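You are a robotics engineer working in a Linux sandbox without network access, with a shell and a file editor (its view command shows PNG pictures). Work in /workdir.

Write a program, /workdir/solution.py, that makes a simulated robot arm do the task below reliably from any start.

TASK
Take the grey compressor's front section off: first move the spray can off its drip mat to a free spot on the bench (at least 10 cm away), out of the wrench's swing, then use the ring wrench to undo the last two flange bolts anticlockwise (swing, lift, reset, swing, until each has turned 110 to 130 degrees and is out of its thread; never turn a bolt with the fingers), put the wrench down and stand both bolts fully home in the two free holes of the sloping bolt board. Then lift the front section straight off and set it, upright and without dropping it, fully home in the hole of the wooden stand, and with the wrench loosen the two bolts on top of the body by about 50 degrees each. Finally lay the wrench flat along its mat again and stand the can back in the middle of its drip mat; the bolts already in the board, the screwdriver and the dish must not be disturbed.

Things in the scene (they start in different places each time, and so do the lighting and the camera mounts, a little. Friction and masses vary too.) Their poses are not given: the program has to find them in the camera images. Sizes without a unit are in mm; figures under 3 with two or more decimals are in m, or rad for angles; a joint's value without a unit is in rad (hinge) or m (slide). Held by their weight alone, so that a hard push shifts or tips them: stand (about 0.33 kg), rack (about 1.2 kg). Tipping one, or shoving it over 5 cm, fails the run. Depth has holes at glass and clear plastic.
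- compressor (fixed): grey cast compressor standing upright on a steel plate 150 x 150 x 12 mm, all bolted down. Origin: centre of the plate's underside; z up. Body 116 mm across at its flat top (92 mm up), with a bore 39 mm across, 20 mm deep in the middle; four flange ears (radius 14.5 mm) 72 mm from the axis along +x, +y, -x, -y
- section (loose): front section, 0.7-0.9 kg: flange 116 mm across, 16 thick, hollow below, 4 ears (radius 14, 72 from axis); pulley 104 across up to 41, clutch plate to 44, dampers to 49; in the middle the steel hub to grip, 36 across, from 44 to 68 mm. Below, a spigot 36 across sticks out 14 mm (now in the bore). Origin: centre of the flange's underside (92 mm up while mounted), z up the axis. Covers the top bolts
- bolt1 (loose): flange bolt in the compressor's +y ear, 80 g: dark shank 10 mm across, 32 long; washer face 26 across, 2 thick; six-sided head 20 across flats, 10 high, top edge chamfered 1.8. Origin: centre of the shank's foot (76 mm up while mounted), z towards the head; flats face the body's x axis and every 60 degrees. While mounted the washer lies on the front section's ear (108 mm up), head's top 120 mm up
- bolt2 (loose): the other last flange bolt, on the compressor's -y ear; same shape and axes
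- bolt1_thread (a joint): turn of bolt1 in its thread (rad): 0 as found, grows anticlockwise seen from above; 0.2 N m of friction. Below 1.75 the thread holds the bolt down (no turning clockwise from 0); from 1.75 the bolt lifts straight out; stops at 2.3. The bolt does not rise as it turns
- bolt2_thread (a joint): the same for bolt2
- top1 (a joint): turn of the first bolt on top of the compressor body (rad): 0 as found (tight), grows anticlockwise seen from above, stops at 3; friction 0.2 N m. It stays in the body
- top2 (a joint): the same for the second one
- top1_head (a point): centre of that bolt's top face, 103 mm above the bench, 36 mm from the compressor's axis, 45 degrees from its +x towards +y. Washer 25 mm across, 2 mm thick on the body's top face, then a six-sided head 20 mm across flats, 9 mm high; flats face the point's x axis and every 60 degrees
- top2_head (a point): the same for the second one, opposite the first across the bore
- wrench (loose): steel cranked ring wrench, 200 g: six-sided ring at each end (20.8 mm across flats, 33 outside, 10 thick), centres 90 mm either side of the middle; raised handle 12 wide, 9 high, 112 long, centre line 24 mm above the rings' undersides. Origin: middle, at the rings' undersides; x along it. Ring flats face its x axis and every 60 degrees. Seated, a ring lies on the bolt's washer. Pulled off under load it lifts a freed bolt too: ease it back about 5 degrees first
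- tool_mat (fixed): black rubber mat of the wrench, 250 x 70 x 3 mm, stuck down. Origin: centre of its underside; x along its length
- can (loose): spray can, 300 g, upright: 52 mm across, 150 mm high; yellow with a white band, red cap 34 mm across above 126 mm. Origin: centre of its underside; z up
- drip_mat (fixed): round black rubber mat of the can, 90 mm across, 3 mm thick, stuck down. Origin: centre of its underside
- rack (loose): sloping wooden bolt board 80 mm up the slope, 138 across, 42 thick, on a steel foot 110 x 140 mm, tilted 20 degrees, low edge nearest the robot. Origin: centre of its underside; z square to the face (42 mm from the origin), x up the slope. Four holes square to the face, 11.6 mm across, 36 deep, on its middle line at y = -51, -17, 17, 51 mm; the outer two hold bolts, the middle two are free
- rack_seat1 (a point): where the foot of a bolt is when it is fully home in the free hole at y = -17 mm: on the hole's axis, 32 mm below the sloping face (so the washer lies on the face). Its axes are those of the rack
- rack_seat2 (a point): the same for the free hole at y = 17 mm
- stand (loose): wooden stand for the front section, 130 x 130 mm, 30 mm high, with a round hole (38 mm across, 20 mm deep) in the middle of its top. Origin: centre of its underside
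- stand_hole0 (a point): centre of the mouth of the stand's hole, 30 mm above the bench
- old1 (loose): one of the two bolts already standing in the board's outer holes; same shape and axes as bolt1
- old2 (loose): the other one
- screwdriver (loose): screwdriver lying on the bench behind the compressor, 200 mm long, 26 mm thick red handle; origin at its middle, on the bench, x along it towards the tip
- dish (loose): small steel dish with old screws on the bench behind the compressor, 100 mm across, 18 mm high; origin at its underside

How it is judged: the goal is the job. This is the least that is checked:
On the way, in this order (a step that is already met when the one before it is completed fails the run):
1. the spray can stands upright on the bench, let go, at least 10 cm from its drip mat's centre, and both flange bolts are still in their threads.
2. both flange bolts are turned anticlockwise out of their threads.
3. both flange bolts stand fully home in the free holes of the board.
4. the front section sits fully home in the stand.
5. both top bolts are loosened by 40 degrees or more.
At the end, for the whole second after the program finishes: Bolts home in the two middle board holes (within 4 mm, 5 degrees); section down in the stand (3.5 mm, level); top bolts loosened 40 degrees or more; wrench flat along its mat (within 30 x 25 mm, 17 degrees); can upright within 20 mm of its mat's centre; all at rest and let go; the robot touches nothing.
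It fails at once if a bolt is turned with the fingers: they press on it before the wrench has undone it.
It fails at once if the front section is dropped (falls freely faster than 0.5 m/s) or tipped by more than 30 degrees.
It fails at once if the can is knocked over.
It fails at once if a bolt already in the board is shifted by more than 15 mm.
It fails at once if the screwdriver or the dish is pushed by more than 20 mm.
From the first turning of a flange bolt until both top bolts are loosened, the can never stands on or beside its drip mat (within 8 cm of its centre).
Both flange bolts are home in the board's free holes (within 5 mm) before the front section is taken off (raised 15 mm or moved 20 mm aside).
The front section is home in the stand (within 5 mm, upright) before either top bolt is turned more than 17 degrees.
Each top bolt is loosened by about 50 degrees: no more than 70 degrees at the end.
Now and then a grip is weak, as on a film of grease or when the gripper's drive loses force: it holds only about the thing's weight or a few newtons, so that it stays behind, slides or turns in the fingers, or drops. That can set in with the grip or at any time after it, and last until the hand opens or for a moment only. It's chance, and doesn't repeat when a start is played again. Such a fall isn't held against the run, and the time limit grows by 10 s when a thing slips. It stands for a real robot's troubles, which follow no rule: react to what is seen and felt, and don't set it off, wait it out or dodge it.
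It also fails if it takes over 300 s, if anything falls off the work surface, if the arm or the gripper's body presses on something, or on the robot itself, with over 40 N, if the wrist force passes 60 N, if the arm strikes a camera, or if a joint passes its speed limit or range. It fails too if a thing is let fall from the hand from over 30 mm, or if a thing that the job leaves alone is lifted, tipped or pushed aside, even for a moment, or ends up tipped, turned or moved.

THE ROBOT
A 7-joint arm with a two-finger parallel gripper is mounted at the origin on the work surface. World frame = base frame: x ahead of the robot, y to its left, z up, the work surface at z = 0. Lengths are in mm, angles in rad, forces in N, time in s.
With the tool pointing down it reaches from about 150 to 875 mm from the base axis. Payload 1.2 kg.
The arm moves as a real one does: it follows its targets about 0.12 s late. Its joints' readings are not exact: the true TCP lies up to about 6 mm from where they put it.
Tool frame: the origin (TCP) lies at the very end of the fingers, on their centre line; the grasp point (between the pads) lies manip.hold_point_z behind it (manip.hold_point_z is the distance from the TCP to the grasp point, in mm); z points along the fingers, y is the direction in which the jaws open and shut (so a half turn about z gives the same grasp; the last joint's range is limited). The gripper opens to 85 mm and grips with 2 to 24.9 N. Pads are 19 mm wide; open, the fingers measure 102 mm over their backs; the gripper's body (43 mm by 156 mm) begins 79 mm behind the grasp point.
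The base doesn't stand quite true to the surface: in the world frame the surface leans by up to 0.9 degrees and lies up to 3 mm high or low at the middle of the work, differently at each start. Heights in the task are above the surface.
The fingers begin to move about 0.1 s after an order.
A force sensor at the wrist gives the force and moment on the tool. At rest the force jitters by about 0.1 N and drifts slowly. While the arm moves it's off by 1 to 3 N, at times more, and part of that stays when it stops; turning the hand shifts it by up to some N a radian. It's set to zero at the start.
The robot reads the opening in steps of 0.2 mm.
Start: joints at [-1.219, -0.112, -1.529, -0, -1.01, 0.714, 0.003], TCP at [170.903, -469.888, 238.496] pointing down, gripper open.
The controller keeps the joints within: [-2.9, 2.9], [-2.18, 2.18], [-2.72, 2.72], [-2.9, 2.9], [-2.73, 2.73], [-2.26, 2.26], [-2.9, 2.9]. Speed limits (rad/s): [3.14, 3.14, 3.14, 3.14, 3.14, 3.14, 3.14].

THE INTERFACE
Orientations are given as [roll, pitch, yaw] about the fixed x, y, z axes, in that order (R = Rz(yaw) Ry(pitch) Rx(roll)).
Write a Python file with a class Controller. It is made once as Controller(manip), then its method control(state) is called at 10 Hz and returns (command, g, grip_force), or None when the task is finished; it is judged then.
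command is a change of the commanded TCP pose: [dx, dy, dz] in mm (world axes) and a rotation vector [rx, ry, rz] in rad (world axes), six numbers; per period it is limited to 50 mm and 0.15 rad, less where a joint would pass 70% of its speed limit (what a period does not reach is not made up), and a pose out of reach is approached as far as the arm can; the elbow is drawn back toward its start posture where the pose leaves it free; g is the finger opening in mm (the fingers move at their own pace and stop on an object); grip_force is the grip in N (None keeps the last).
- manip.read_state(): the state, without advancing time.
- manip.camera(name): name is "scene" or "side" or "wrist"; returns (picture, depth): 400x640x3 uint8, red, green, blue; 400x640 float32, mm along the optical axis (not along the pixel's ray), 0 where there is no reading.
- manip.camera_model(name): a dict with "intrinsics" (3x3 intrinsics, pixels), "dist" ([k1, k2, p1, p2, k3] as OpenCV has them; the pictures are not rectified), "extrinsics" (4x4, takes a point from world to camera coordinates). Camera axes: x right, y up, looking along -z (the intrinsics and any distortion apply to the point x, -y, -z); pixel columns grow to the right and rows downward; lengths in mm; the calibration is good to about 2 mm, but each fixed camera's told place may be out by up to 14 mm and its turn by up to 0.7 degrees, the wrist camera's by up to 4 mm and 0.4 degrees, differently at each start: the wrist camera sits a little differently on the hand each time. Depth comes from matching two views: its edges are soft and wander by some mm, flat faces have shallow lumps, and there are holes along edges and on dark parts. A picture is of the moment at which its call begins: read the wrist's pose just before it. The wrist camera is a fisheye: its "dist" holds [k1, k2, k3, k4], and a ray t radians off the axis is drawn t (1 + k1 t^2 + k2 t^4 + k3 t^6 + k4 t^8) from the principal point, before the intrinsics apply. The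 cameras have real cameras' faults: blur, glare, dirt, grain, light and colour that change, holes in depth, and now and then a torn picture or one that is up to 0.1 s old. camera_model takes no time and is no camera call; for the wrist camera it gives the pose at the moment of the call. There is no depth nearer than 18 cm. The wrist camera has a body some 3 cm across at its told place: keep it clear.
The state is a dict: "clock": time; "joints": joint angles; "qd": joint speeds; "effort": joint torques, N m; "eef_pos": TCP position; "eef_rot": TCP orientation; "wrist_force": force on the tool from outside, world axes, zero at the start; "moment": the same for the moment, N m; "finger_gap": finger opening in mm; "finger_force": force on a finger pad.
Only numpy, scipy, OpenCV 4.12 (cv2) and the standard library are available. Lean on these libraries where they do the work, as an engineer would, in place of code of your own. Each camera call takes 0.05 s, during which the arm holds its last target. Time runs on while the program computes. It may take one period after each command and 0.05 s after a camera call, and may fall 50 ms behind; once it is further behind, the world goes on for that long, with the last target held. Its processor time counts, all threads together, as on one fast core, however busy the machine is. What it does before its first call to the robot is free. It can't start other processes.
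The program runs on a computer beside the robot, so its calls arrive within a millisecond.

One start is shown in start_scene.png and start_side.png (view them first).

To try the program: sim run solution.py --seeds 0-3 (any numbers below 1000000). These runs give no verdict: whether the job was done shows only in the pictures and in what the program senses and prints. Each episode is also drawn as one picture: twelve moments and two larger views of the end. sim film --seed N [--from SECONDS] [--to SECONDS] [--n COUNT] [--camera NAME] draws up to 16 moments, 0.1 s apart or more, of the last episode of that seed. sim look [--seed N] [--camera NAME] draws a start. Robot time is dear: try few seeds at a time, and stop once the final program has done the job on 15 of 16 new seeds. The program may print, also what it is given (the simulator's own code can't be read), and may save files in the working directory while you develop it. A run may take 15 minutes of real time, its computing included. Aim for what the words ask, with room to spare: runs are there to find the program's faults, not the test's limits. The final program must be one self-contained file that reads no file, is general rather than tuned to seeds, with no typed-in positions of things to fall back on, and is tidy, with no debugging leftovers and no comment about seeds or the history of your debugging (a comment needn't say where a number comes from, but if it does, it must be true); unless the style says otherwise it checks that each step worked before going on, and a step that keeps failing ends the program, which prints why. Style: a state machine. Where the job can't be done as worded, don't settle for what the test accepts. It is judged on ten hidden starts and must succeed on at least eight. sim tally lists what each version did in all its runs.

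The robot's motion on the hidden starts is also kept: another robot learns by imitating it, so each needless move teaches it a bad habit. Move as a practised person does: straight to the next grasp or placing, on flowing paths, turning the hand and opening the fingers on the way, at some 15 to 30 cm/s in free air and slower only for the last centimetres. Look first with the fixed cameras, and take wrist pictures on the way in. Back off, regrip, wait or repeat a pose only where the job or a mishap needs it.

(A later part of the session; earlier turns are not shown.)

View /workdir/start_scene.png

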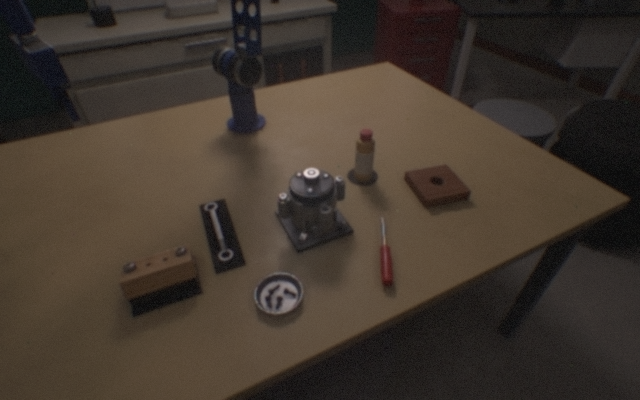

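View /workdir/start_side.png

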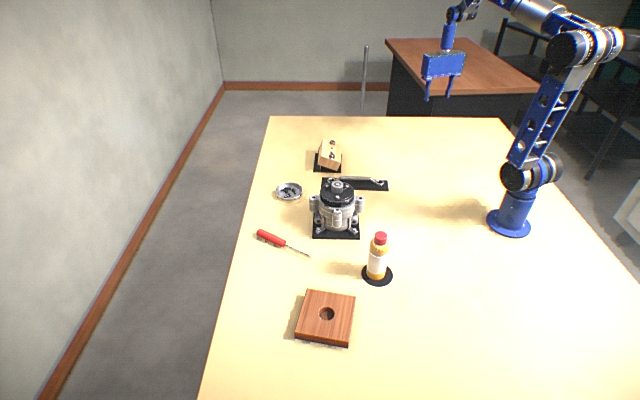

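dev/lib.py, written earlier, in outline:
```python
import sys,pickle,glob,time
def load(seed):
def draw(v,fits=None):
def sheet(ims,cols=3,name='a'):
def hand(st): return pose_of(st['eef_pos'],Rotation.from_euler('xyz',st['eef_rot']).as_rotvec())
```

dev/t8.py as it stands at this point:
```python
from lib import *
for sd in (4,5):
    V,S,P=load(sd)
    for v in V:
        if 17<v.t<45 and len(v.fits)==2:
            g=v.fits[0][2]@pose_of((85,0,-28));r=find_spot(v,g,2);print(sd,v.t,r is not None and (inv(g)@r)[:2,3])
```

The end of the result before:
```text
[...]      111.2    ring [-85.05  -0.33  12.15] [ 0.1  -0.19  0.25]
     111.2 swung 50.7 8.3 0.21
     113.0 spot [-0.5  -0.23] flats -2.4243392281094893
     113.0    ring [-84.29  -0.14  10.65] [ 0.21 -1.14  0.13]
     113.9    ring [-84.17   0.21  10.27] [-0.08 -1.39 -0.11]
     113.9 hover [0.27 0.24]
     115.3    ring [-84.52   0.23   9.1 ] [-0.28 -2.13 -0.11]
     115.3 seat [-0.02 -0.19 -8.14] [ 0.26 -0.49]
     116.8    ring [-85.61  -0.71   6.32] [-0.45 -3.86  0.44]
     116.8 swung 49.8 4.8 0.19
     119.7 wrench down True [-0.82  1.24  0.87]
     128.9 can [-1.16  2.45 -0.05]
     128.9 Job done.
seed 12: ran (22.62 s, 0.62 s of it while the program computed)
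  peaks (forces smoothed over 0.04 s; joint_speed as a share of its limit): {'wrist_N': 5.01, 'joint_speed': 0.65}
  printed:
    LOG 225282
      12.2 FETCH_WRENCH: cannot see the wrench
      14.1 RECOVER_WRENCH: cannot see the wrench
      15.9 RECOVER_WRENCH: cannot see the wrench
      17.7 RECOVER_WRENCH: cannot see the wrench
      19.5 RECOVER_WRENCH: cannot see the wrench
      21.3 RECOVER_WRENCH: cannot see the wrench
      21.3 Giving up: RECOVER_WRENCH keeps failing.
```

```bash
cd /workdir; cat > dev/t8.py <<'E'
from lib import *
V,S,P=load(12)
vs=[v for v in V if v.t>10 and v.hand is not None]
print(len(vs))
for v in vs[:2]+vs[-1:]:
    g=upright((*v.hand[:2,3],3),heading_of(v.hand))
    b=on_bench(v,g);pts=points_near(v,b,220,-5,175)
    print(v.t,b[:3,3],len(pts),[round(f[3],2) for f in v.fits])
    for blob in blobs(ridges(pts),3.0,20):
        c,l,w,d=rectangle(blob); print('  ',len(blob),c,l,w,d/DEG,np.median(blob[:,2]))
v=vs[0]
d=cv2.applyColorMap(np.clip((v.depth-220)*4,0,255).astype('u1'),cv2.COLORMAP_JET)
sheet([draw(v),d],2)
E
PYTHONPATH=dev python3 dev/t8.py; python3 dev/lib.py tr 7 19.8 29
```

View /workdir/pics/a.png

```text
19.82 557.1 169.0 153.4 h-67.0 |e   0.2   0.2   6.0 |r  -0.1  -0.0   0.0 |F  -0.2  -0.4  -2.3 |M  -0.04   0.03   0.01 |11.8 24.9
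19.92 556.2 168.8 148.8 h-67.0 |e   0.0  -0.8   3.0 |r  -0.1  -0.0  -0.0 |F  -0.4  -0.5  -2.6 |M  -0.04   0.02   0.00 |11.8 24.9
20.07 556.9 169.1 147.0 h-67.0 |e   0.1  -0.4   3.4 |r   0.1  -0.0  -0.0 |F  -0.1  -0.2  -2.2 |M  -0.02   0.03  -0.00 |11.8 24.9
20.17 557.8 169.3 145.8 h-67.0 |e   0.2   0.7   4.4 |r   0.3  -0.0  -0.0 |F  -0.2  -0.1  -1.8 |M  -0.03   0.02  -0.00 |11.8 24.9
20.27 558.3 169.5 143.4 h-67.0 |e   0.2   1.7   2.9 |r   0.4  -0.0   0.0 |F  -0.3   0.1  -2.2 |M   0.00   0.02  -0.00 |11.8 24.9
20.37 557.1 169.1 141.6 h-67.0 |e   0.1   0.7   1.7 |r   0.1  -0.0   0.0 |F  -0.2  -0.3  -2.4 |M  -0.04   0.02  -0.00 |11.8 24.9
20.47 556.5 168.9 140.3 h-67.0 |e  -0.0  -0.2   2.6 |r   0.0  -0.0   0.0 |F  -0.2  -0.4  -2.0 |M  -0.03   0.03   0.01 |11.8 24.9
20.57 556.8 169.0 138.2 h-67.0 |e  -0.1  -0.2   2.7 |r   0.0  -0.0   0.0 |F   0.1  -0.6  -2.2 |M  -0.03   0.03   0.01 |11.8 24.9
20.67 557.4 169.2 135.8 h-66.9 |e  -0.1   0.4   2.5 |r   0.1  -0.0   0.0 |F  -0.1  -0.3  -2.1 |M  -0.03   0.00  -0.01 |11.8 24.9
20.77 557.4 169.2 133.5 h-66.9 |e  -0.1   0.3   2.3 |r   0.1  -0.0   0.0 |F  -0.0  -0.4  -2.0 |M  -0.03   0.02   0.01 |11.8 24.9
20.87 557.2 169.1 131.5 h-67.0 |e  -0.0   0.1   1.4 |r   0.0   0.0   0.0 |F  -0.1  -0.3  -2.2 |M  -0.02   0.02  -0.00 |11.8 24.9
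20.97 557.2 169.0 130.2 h-67.0 |e  -0.0   0.1   1.2 |r   0.0   0.0   0.0 |F  -0.2  -0.4  -2.1 |M  -0.02   0.02  -0.00 |11.8 24.9
21.07 557.3 169.0 129.1 h-67.0 |e   0.0   0.1   1.2 |r   0.0   0.0   0.0 |F   0.1  -0.4  -2.3 |M  -0.02   0.02   0.01 |11.8 24.9
21.17 557.2 169.0 128.0 h-67.0 |e   0.0   0.1   1.2 |r   0.0   0.0   0.0 |F  -0.1  -0.5  -2.1 |M  -0.03   0.02   0.01 |11.8 24.9
21.27 557.2 169.0 126.9 h-67.0 |e   0.0   0.1   1.2 |r   0.0   0.0   0.0 |F   0.0  -0.5  -2.3 |M  -0.03   0.03   0.00 |11.8 24.9
21.37 557.3 169.0 126.1 h-67.0 |e  -0.0   0.1   1.4 |r   0.0   0.0  -0.0 |F  -0.2  -0.3  -1.2 |M  -0.04  -0.01  -0.00 |11.8 24.9
21.47 557.3 169.0 125.6 h-67.0 |e  -0.1   0.2   2.0 |r   0.0   0.0   0.0 |F  -0.7  -0.5  -0.1 |M  -0.03  -0.04  -0.01 |11.8 24.9
21.57 557.3 169.0 125.3 h-67.0 |e  -0.1   0.2  -0.3 |r   0.0   0.0   0.0 |F  -0.6  -0.4   0.3 |M  -0.03  -0.08  -0.01 |11.8 24.9
21.72 557.2 169.0 125.2 h-66.8 |e   0.2   1.5  -0.8 |r  -0.0   0.0  -0.7 |F  -0.4  -0.4   0.4 |M  -0.04  -0.09  -0.02 |11.8 24.9
21.82 556.2 168.5 124.8 h-65.9 |e   0.2   3.8  -1.8 |r  -0.1   0.0  -2.0 |F   0.1  -0.4   0.8 |M  -0.05  -0.21  -0.02 |11.8 24.9
21.92 553.6 167.3 125.1 h-63.8 |e   0.1   6.1  -2.1 |r  -0.1   0.0  -3.4 |F  -0.4  -0.2   0.3 |M  -0.06  -0.15  -0.04 |11.8 24.9
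22.02 548.9 164.8 125.3 h-60.5 |e   0.0   7.6  -2.3 |r  -0.2   0.0  -4.6 |F  -0.4  -0.4   0.1 |M  -0.06  -0.16  -0.04 |11.8 24.9
22.12 543.9 161.6 125.7 h-56.2 |e  -0.0   9.7  -2.3 |r  -0.1   0.0  -5.8 |F   0.2   0.2  -0.8 |M   0.07  -0.02  -0.16 |11.8 24.9
22.22 537.6 156.9 125.8 h-51.0 |e  -0.0  10.8  -2.1 |r  -0.1   0.0  -6.6 |F  -1.1   0.5  -0.8 |M   0.10  -0.02  -0.19 |11.8 25.0
22.32 531.0 151.1 125.7 h-45.1 |e  -0.0  11.6  -2.0 |r  -0.1   0.0  -7.2 |F  -0.2   0.5  -0.9 |M   0.11  -0.00  -0.18 |11.8 25.0
22.42 524.7 144.0 125.6 h-38.8 |e  -0.0  11.9  -2.0 |r  -0.2   0.1  -7.5 |F   0.0   0.6  -1.1 |M   0.11  -0.00  -0.17 |11.8 25.0
22.52 518.9 136.0 125.4 h-32.2 |e   0.0  12.0  -1.9 |r  -0.2   0.1  -7.6 |F  -0.4   0.3  -0.7 |M   0.12   0.01  -0.18 |11.8 25.0
22.62 514.1 127.4 125.3 h-25.7 |e   0.1  11.6  -1.8 |r  -0.2   0.1  -7.4 |F  -0.4   0.0  -1.0 |M   0.12  -0.00  -0.17 |11.8 25.0
22.72 510.5 118.5 125.2 h-19.3 |e   0.2  11.0  -1.8 |r  -0.1   0.1  -7.1 |F  -0.4   0.4  -1.5 |M   0.14   0.01  -0.17 |11.8 24.9
22.82 507.9 109.9 125.1 h-13.3 |e   0.3   9.9  -1.8 |r  -0.1   0.1  -6.5 |F  -0.7   1.0  -0.9 |M   0.13  -0.01  -0.18 |11.8 24.9
22.92 506.5 101.9 124.9 h-7.9 |e   0.4   8.6  -1.8 |r  -0.1   0.0  -5.6 |F  -0.6   1.0  -1.0 |M   0.14  -0.01  -0.16 |11.8 24.9
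23.02 505.8  95.0 124.9 h-3.3 |e   0.6   6.8  -1.7 |r  -0.1   0.0  -4.5 |F  -0.8   0.3  -1.8 |M   0.15  -0.03  -0.17 |11.8 24.9
23.12 505.7  89.6 124.8 h0.3 |e   0.7   4.8  -1.7 |r  -0.0   0.0  -3.2 |F  -0.8   0.9  -1.5 |M   0.14  -0.05  -0.16 |11.8 24.9
23.22 505.7  86.1 124.7 h2.7 |e   0.8   2.4  -1.7 |r  -0.0  -0.0  -1.7 |F  -0.6   1.0  -1.1 |M   0.16  -0.06  -0.15 |11.8 24.9
23.32 505.9  84.4 124.8 h3.8 |e   0.9   0.7  -1.7 |r   0.0  -0.0  -0.6 |F  -0.5   0.6  -2.0 |M   0.13  -0.09  -0.15 |11.8 24.9
23.47 505.9  84.0 125.2 h4.1 |e   0.9  -0.4  -1.3 |r   0.0  -0.1   0.2 |F   0.2   0.7  -3.0 |M   0.09  -0.16  -0.17 |11.8 24.9
23.57 505.9  84.2 125.4 h3.8 |e   0.7  -1.9  -1.1 |r   0.1  -0.1   1.0 |F   0.9   0.7  -3.2 |M   0.13  -0.22  -0.09 |11.8 24.9
23.67 505.1  85.6 125.4 h2.6 |e  -0.0  -3.4  -1.0 |r   0.1  -0.0   1.9 |F   0.8  -0.3  -2.2 |M   0.04  -0.22  -0.04 |11.8 24.9
23.77 504.6  88.0 125.4 h0.9 |e  -0.5  -4.2  -1.0 |r   0.1  -0.0   2.3 |F   0.8   0.3  -2.0 |M   0.02  -0.24  -0.01 |11.8 24.9
23.87 504.0  90.7 125.4 h-1.0 |e  -0.9  -3.7  -1.7 |r   0.1   0.0   1.9 |F   0.9  -0.0  -2.1 |M   0.03  -0.27  -0.00 |11.8 24.9
23.97 503.2  92.8 125.7 h-2.4 |e  -1.7  -2.7  -3.6 |r   0.0   0.1   1.1 |F   1.0   0.1  -2.8 |M   0.03  -0.27   0.00 |11.8 24.9
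24.07 503.1  94.1 127.9 h-3.3 |e  -1.8  -1.5  -5.1 |r  -0.0   0.1   0.4 |F   0.7  -0.3  -2.9 |M   0.01  -0.18  -0.01 |11.8 24.9
24.17 503.0  94.6 131.2 h-3.6 |e  -1.9  -1.0  -6.3 |r  -0.1   0.2   0.1 |F   0.3  -0.5  -2.3 |M   0.01  -0.11   0.00 |11.8 24.9
24.27 502.9  94.9 135.0 h-3.7 |e  -2.1  -1.2  -6.6 |r  -0.1   0.3   0.3 |F  -0.2   0.2  -2.2 |M   0.00   0.04   0.00 |11.8 24.9
24.37 501.8  95.2 139.6 h-4.1 |e  -3.4  -2.8  -5.0 |r  -0.2   0.2   1.2 |F  -0.9  -0.4  -2.4 |M  -0.02   0.09   0.00 |11.8 24.9
24.47 504.1  97.3 145.0 h-5.3 |e  -1.8  -5.0  -1.8 |r  -0.1  -0.6   3.0 |F  -0.6  -0.9  -1.8 |M  -0.02   0.03  -0.00 |11.8 24.9
24.57 506.0 101.6 148.2 h-8.2 |e  -1.2  -8.1  -0.4 |r   0.0  -1.3   5.1 |F  -0.9  -0.5  -2.3 |M  -0.01   0.02  -0.00 |11.8 24.9
24.67 507.3 108.1 150.2 h-13.0 |e  -1.5 -11.3  -0.5 |r  -0.1  -1.2   6.9 |F  -1.0  -1.0  -2.3 |M  -0.03   0.03  -0.00 |11.8 24.9
24.77 511.1 116.9 152.0 h-19.2 |e  -0.5 -12.7  -0.2 |r  -0.1  -1.0   8.1 |F  -0.9  -0.5  -2.0 |M  -0.04   0.02   0.01 |11.8 24.9
24.87 515.7 126.8 153.5 h-26.3 |e  -0.2 -12.9   0.7 |r  -0.2  -0.6   8.7 |F  -0.9  -0.4  -2.1 |M  -0.00  -0.00   0.01 |11.8 24.9
24.97 521.1 136.8 154.1 h-33.8 |e  -0.7 -12.6   1.6 |r  -0.3  -0.3   8.8 |F  -0.8  -0.0  -2.5 |M  -0.00   0.00   0.01 |11.8 24.9
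25.07 527.9 145.4 154.0 h-41.4 |e  -0.5 -12.4   2.7 |r  -0.3  -0.2   8.5 |F  -0.2  -1.3  -2.7 |M  -0.02  -0.01   0.00 |11.8 24.9
25.17 535.4 153.0 153.0 h-48.9 |e  -0.3 -11.1   3.4 |r  -0.2  -0.2   7.4 |F  -0.5  -0.8  -2.7 |M  -0.01  -0.01  -0.02 |11.8 24.9
25.27 542.6 158.9 151.3 h-55.2 |e  -0.1  -9.0   3.6 |r  -0.1  -0.2   6.0 |F  -0.4  -0.7  -2.1 |M   0.01  -0.03   0.01 |11.8 24.9
25.37 548.6 163.0 149.5 h-60.2 |e   0.1  -6.2   3.2 |r  -0.1  -0.1   4.1 |F   0.1   0.0  -1.9 |M   0.00  -0.04  -0.02 |11.8 24.9
25.47 552.6 165.5 148.0 h-63.4 |e   0.2  -3.7   2.4 |r   0.0  -0.1   2.3 |F   0.5  -0.1  -2.3 |M   0.00  -0.04   0.00 |11.8 24.9
25.57 554.8 166.8 147.1 h-65.2 |e   0.2  -1.8   1.7 |r   0.0  -0.1   0.9 |F   0.2  -0.4  -2.1 |M  -0.02  -0.04   0.00 |11.8 24.9
25.72 556.0 167.5 146.3 h-66.0 |e  -1.4  -0.7   1.4 |r   0.0  -0.0   0.1 |F   0.2  -0.5  -2.3 |M  -0.02  -0.05  -0.01 |11.8 24.9
25.82 556.6 167.5 145.3 h-66.1 |e  -1.3  -0.2   2.6 |r   0.0  -0.0   0.1 |F   0.1  -0.4  -2.4 |M  -0.01  -0.04  -0.00 |11.8 24.9
25.92 557.5 167.5 144.4 h-66.1 |e  -0.9   0.8   3.9 |r   0.1  -0.0   0.1 |F  -0.0  -0.5  -2.5 |M  -0.03  -0.05   0.01 |11.8 24.9
26.02 559.0 167.8 143.6 h-66.1 |e  -0.3   2.7   5.4 |r   0.3  -0.1   0.0 |F   0.2  -0.2  -2.3 |M  -0.01  -0.05  -0.00 |11.8 24.9
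26.12 558.2 167.6 141.1 h-66.1 |e  -0.1   2.6   5.1 |r   0.2  -0.0   0.0 |F   0.2  -0.5  -1.5 |M  -0.08  -0.09  -0.00 |11.8 24.9
26.22 555.5 166.8 137.9 h-65.7 |e  -0.2  -0.8   2.9 |r  -0.2   0.0   0.5 |F   0.3  -0.8  -2.8 |M  -0.07  -0.06   0.01 |11.8 24.9
26.32 556.8 167.2 135.7 h-66.2 |e   0.1   0.3   1.9 |r   0.1  -0.0  -0.0 |F   0.0  -0.5  -2.1 |M  -0.04  -0.04  -0.00 |11.8 24.9
26.42 556.8 167.2 134.3 h-66.2 |e   0.2   0.2   1.5 |r   0.1  -0.0  -0.1 |F  -0.0  -0.6  -2.2 |M  -0.04  -0.04   0.00 |11.8 24.9
26.52 557.1 167.4 133.0 h-66.3 |e   0.3   0.5   1.4 |r   0.1  -0.0  -0.2 |F  -0.1  -0.2  -2.2 |M  -0.05  -0.03  -0.02 |11.8 24.9
26.62 557.0 167.3 132.2 h-66.3 |e   0.3   0.3   1.7 |r   0.1  -0.0  -0.1 |F  -0.1  -0.4  -0.8 |M  -0.05  -0.10  -0.02 |11.8 24.9
26.72 556.9 167.3 131.6 h-66.2 |e   0.3   0.2   2.1 |r   0.0   0.0  -0.1 |F  -0.4  -0.6  -0.1 |M  -0.05  -0.12  -0.02 |11.8 24.9
26.82 556.8 167.3 131.2 h-66.2 |e   0.3   0.1  -0.4 |r   0.0   0.0  -0.1 |F  -0.8  -0.4   0.3 |M  -0.05  -0.14  -0.00 |11.8 24.9
26.97 556.7 167.2 131.2 h-66.1 |e  -0.1   1.6  -0.8 |r   0.0   0.0  -0.6 |F  -0.4  -0.5   0.1 |M  -0.06  -0.17  -0.04 |11.8 24.9
27.07 555.5 166.8 130.7 h-65.2 |e  -0.2   3.6  -1.7 |r   0.0   0.0  -2.0 |F  -0.0  -0.5   0.5 |M  -0.06  -0.23  -0.06 |11.8 24.9
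27.17 552.5 165.5 130.7 h-63.0 |e  -0.4   5.5  -2.2 |r   0.1   0.1  -3.3 |F  -0.1  -0.9   0.3 |M  -0.07  -0.21  -0.05 |11.8 24.9
27.27 548.1 163.2 131.0 h-59.7 |e  -0.6   7.3  -2.4 |r   0.1   0.1  -4.6 |F   0.1  -0.2  -0.5 |M  -0.07  -0.20  -0.07 |11.8 24.9
27.37 543.4 160.2 131.2 h-55.6 |e  -0.6   9.6  -2.4 |r   0.3   0.1  -5.8 |F  -0.1  -0.3  -0.8 |M  -0.01  -0.15  -0.25 |11.8 25.0
27.47 537.2 155.5 131.2 h-50.4 |e  -0.6  10.6  -2.4 |r   0.3   0.1  -6.6 |F  -0.7  -0.4  -1.2 |M  -0.03  -0.14  -0.24 |11.8 25.0
27.57 530.8 149.6 131.2 h-44.6 |e  -0.5  11.4  -2.3 |r   0.3   0.1  -7.1 |F  -1.0  -0.4  -1.6 |M  -0.01  -0.11  -0.24 |11.8 25.0
27.67 524.7 142.6 131.1 h-38.3 |e  -0.5  11.8  -2.2 |r   0.3   0.1  -7.5 |F  -0.1  -0.4  -1.7 |M  -0.00  -0.11  -0.26 |11.8 25.0
27.77 519.1 134.7 130.9 h-31.8 |e  -0.4  11.9  -2.1 |r   0.4   0.1  -7.6 |F  -1.2  -0.2  -1.1 |M  -0.03  -0.10  -0.25 |11.8 25.0
27.87 514.5 126.2 130.8 h-25.3 |e  -0.2  11.7  -2.2 |r   0.4   0.1  -7.4 |F  -0.7  -0.1  -0.7 |M  -0.03  -0.08  -0.25 |11.8 25.0
27.97 511.0 117.5 130.7 h-18.9 |e  -0.0  11.0  -2.2 |r   0.3   0.1  -7.0 |F  -0.4  -0.7  -2.2 |M  -0.04  -0.07  -0.24 |11.8 25.0
28.07 508.6 109.0 130.6 h-13.0 |e   0.2  10.0  -1.9 |r   0.3   0.1  -6.4 |F  -1.4  -0.1  -0.7 |M  -0.02  -0.05  -0.24 |11.8 25.0
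28.17 507.2 101.1 130.4 h-7.6 |e   0.4   8.6  -2.2 |r   0.3   0.1  -5.6 |F  -1.3  -0.7  -1.5 |M   0.02  -0.05  -0.23 |11.8 25.0
28.27 506.6  94.3 130.4 h-3.1 |e   0.6   6.9  -2.1 |r   0.3   0.1  -4.6 |F  -1.0   1.1  -0.9 |M   0.05  -0.04  -0.21 |11.8 25.0
28.37 506.5  88.9 130.3 h0.4 |e   0.8   4.8  -2.1 |r   0.2   0.1  -3.3 |F  -0.9   0.0  -1.2 |M   0.08  -0.05  -0.19 |11.8 25.0
28.47 506.6  85.4 130.3 h2.8 |e   0.9   2.4  -2.1 |r   0.2   0.0  -1.7 |F  -1.3   0.3  -1.5 |M   0.11  -0.06  -0.18 |11.8 24.9
28.57 506.8  83.7 130.4 h3.9 |e   1.0   0.7  -1.9 |r   0.1  -0.0  -0.6 |F  -0.7   0.8  -1.8 |M   0.08  -0.12  -0.18 |11.8 25.0
28.72 507.0  83.3 130.9 h4.3 |e   1.1  -0.3  -1.4 |r   0.0  -0.1   0.2 |F   0.3   0.4  -3.3 |M   0.04  -0.20  -0.21 |11.8 25.0
28.82 507.0  83.5 131.1 h4.0 |e   1.0  -1.8  -1.2 |r  -0.0  -0.1   1.0 |F   1.0   0.7  -3.8 |M   0.13  -0.28  -0.12 |11.8 24.9
28.92 506.8  84.8 131.2 h3.0 |e   0.7  -3.2  -1.2 |r  -0.1  -0.1   1.9 |F   1.6   0.1  -3.6 |M   0.05  -0.35  -0.06 |11.8 24.9
Traceback (most recent call last):
  File "/workdir/dev/t8.py", line 1, in <module>
    from lib import *
  File "/workdir/dev/lib.py", line 2, in <module>
    for f in sorted(glob.glob('/workdir/src/*.py')): exec(open(f).read())
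                                                     ~~~~^^^^^^^^^^^^^^^^
  File "<string>", line 11, in <module>
ModuleNotFoundError: No module named 'cv2'
```

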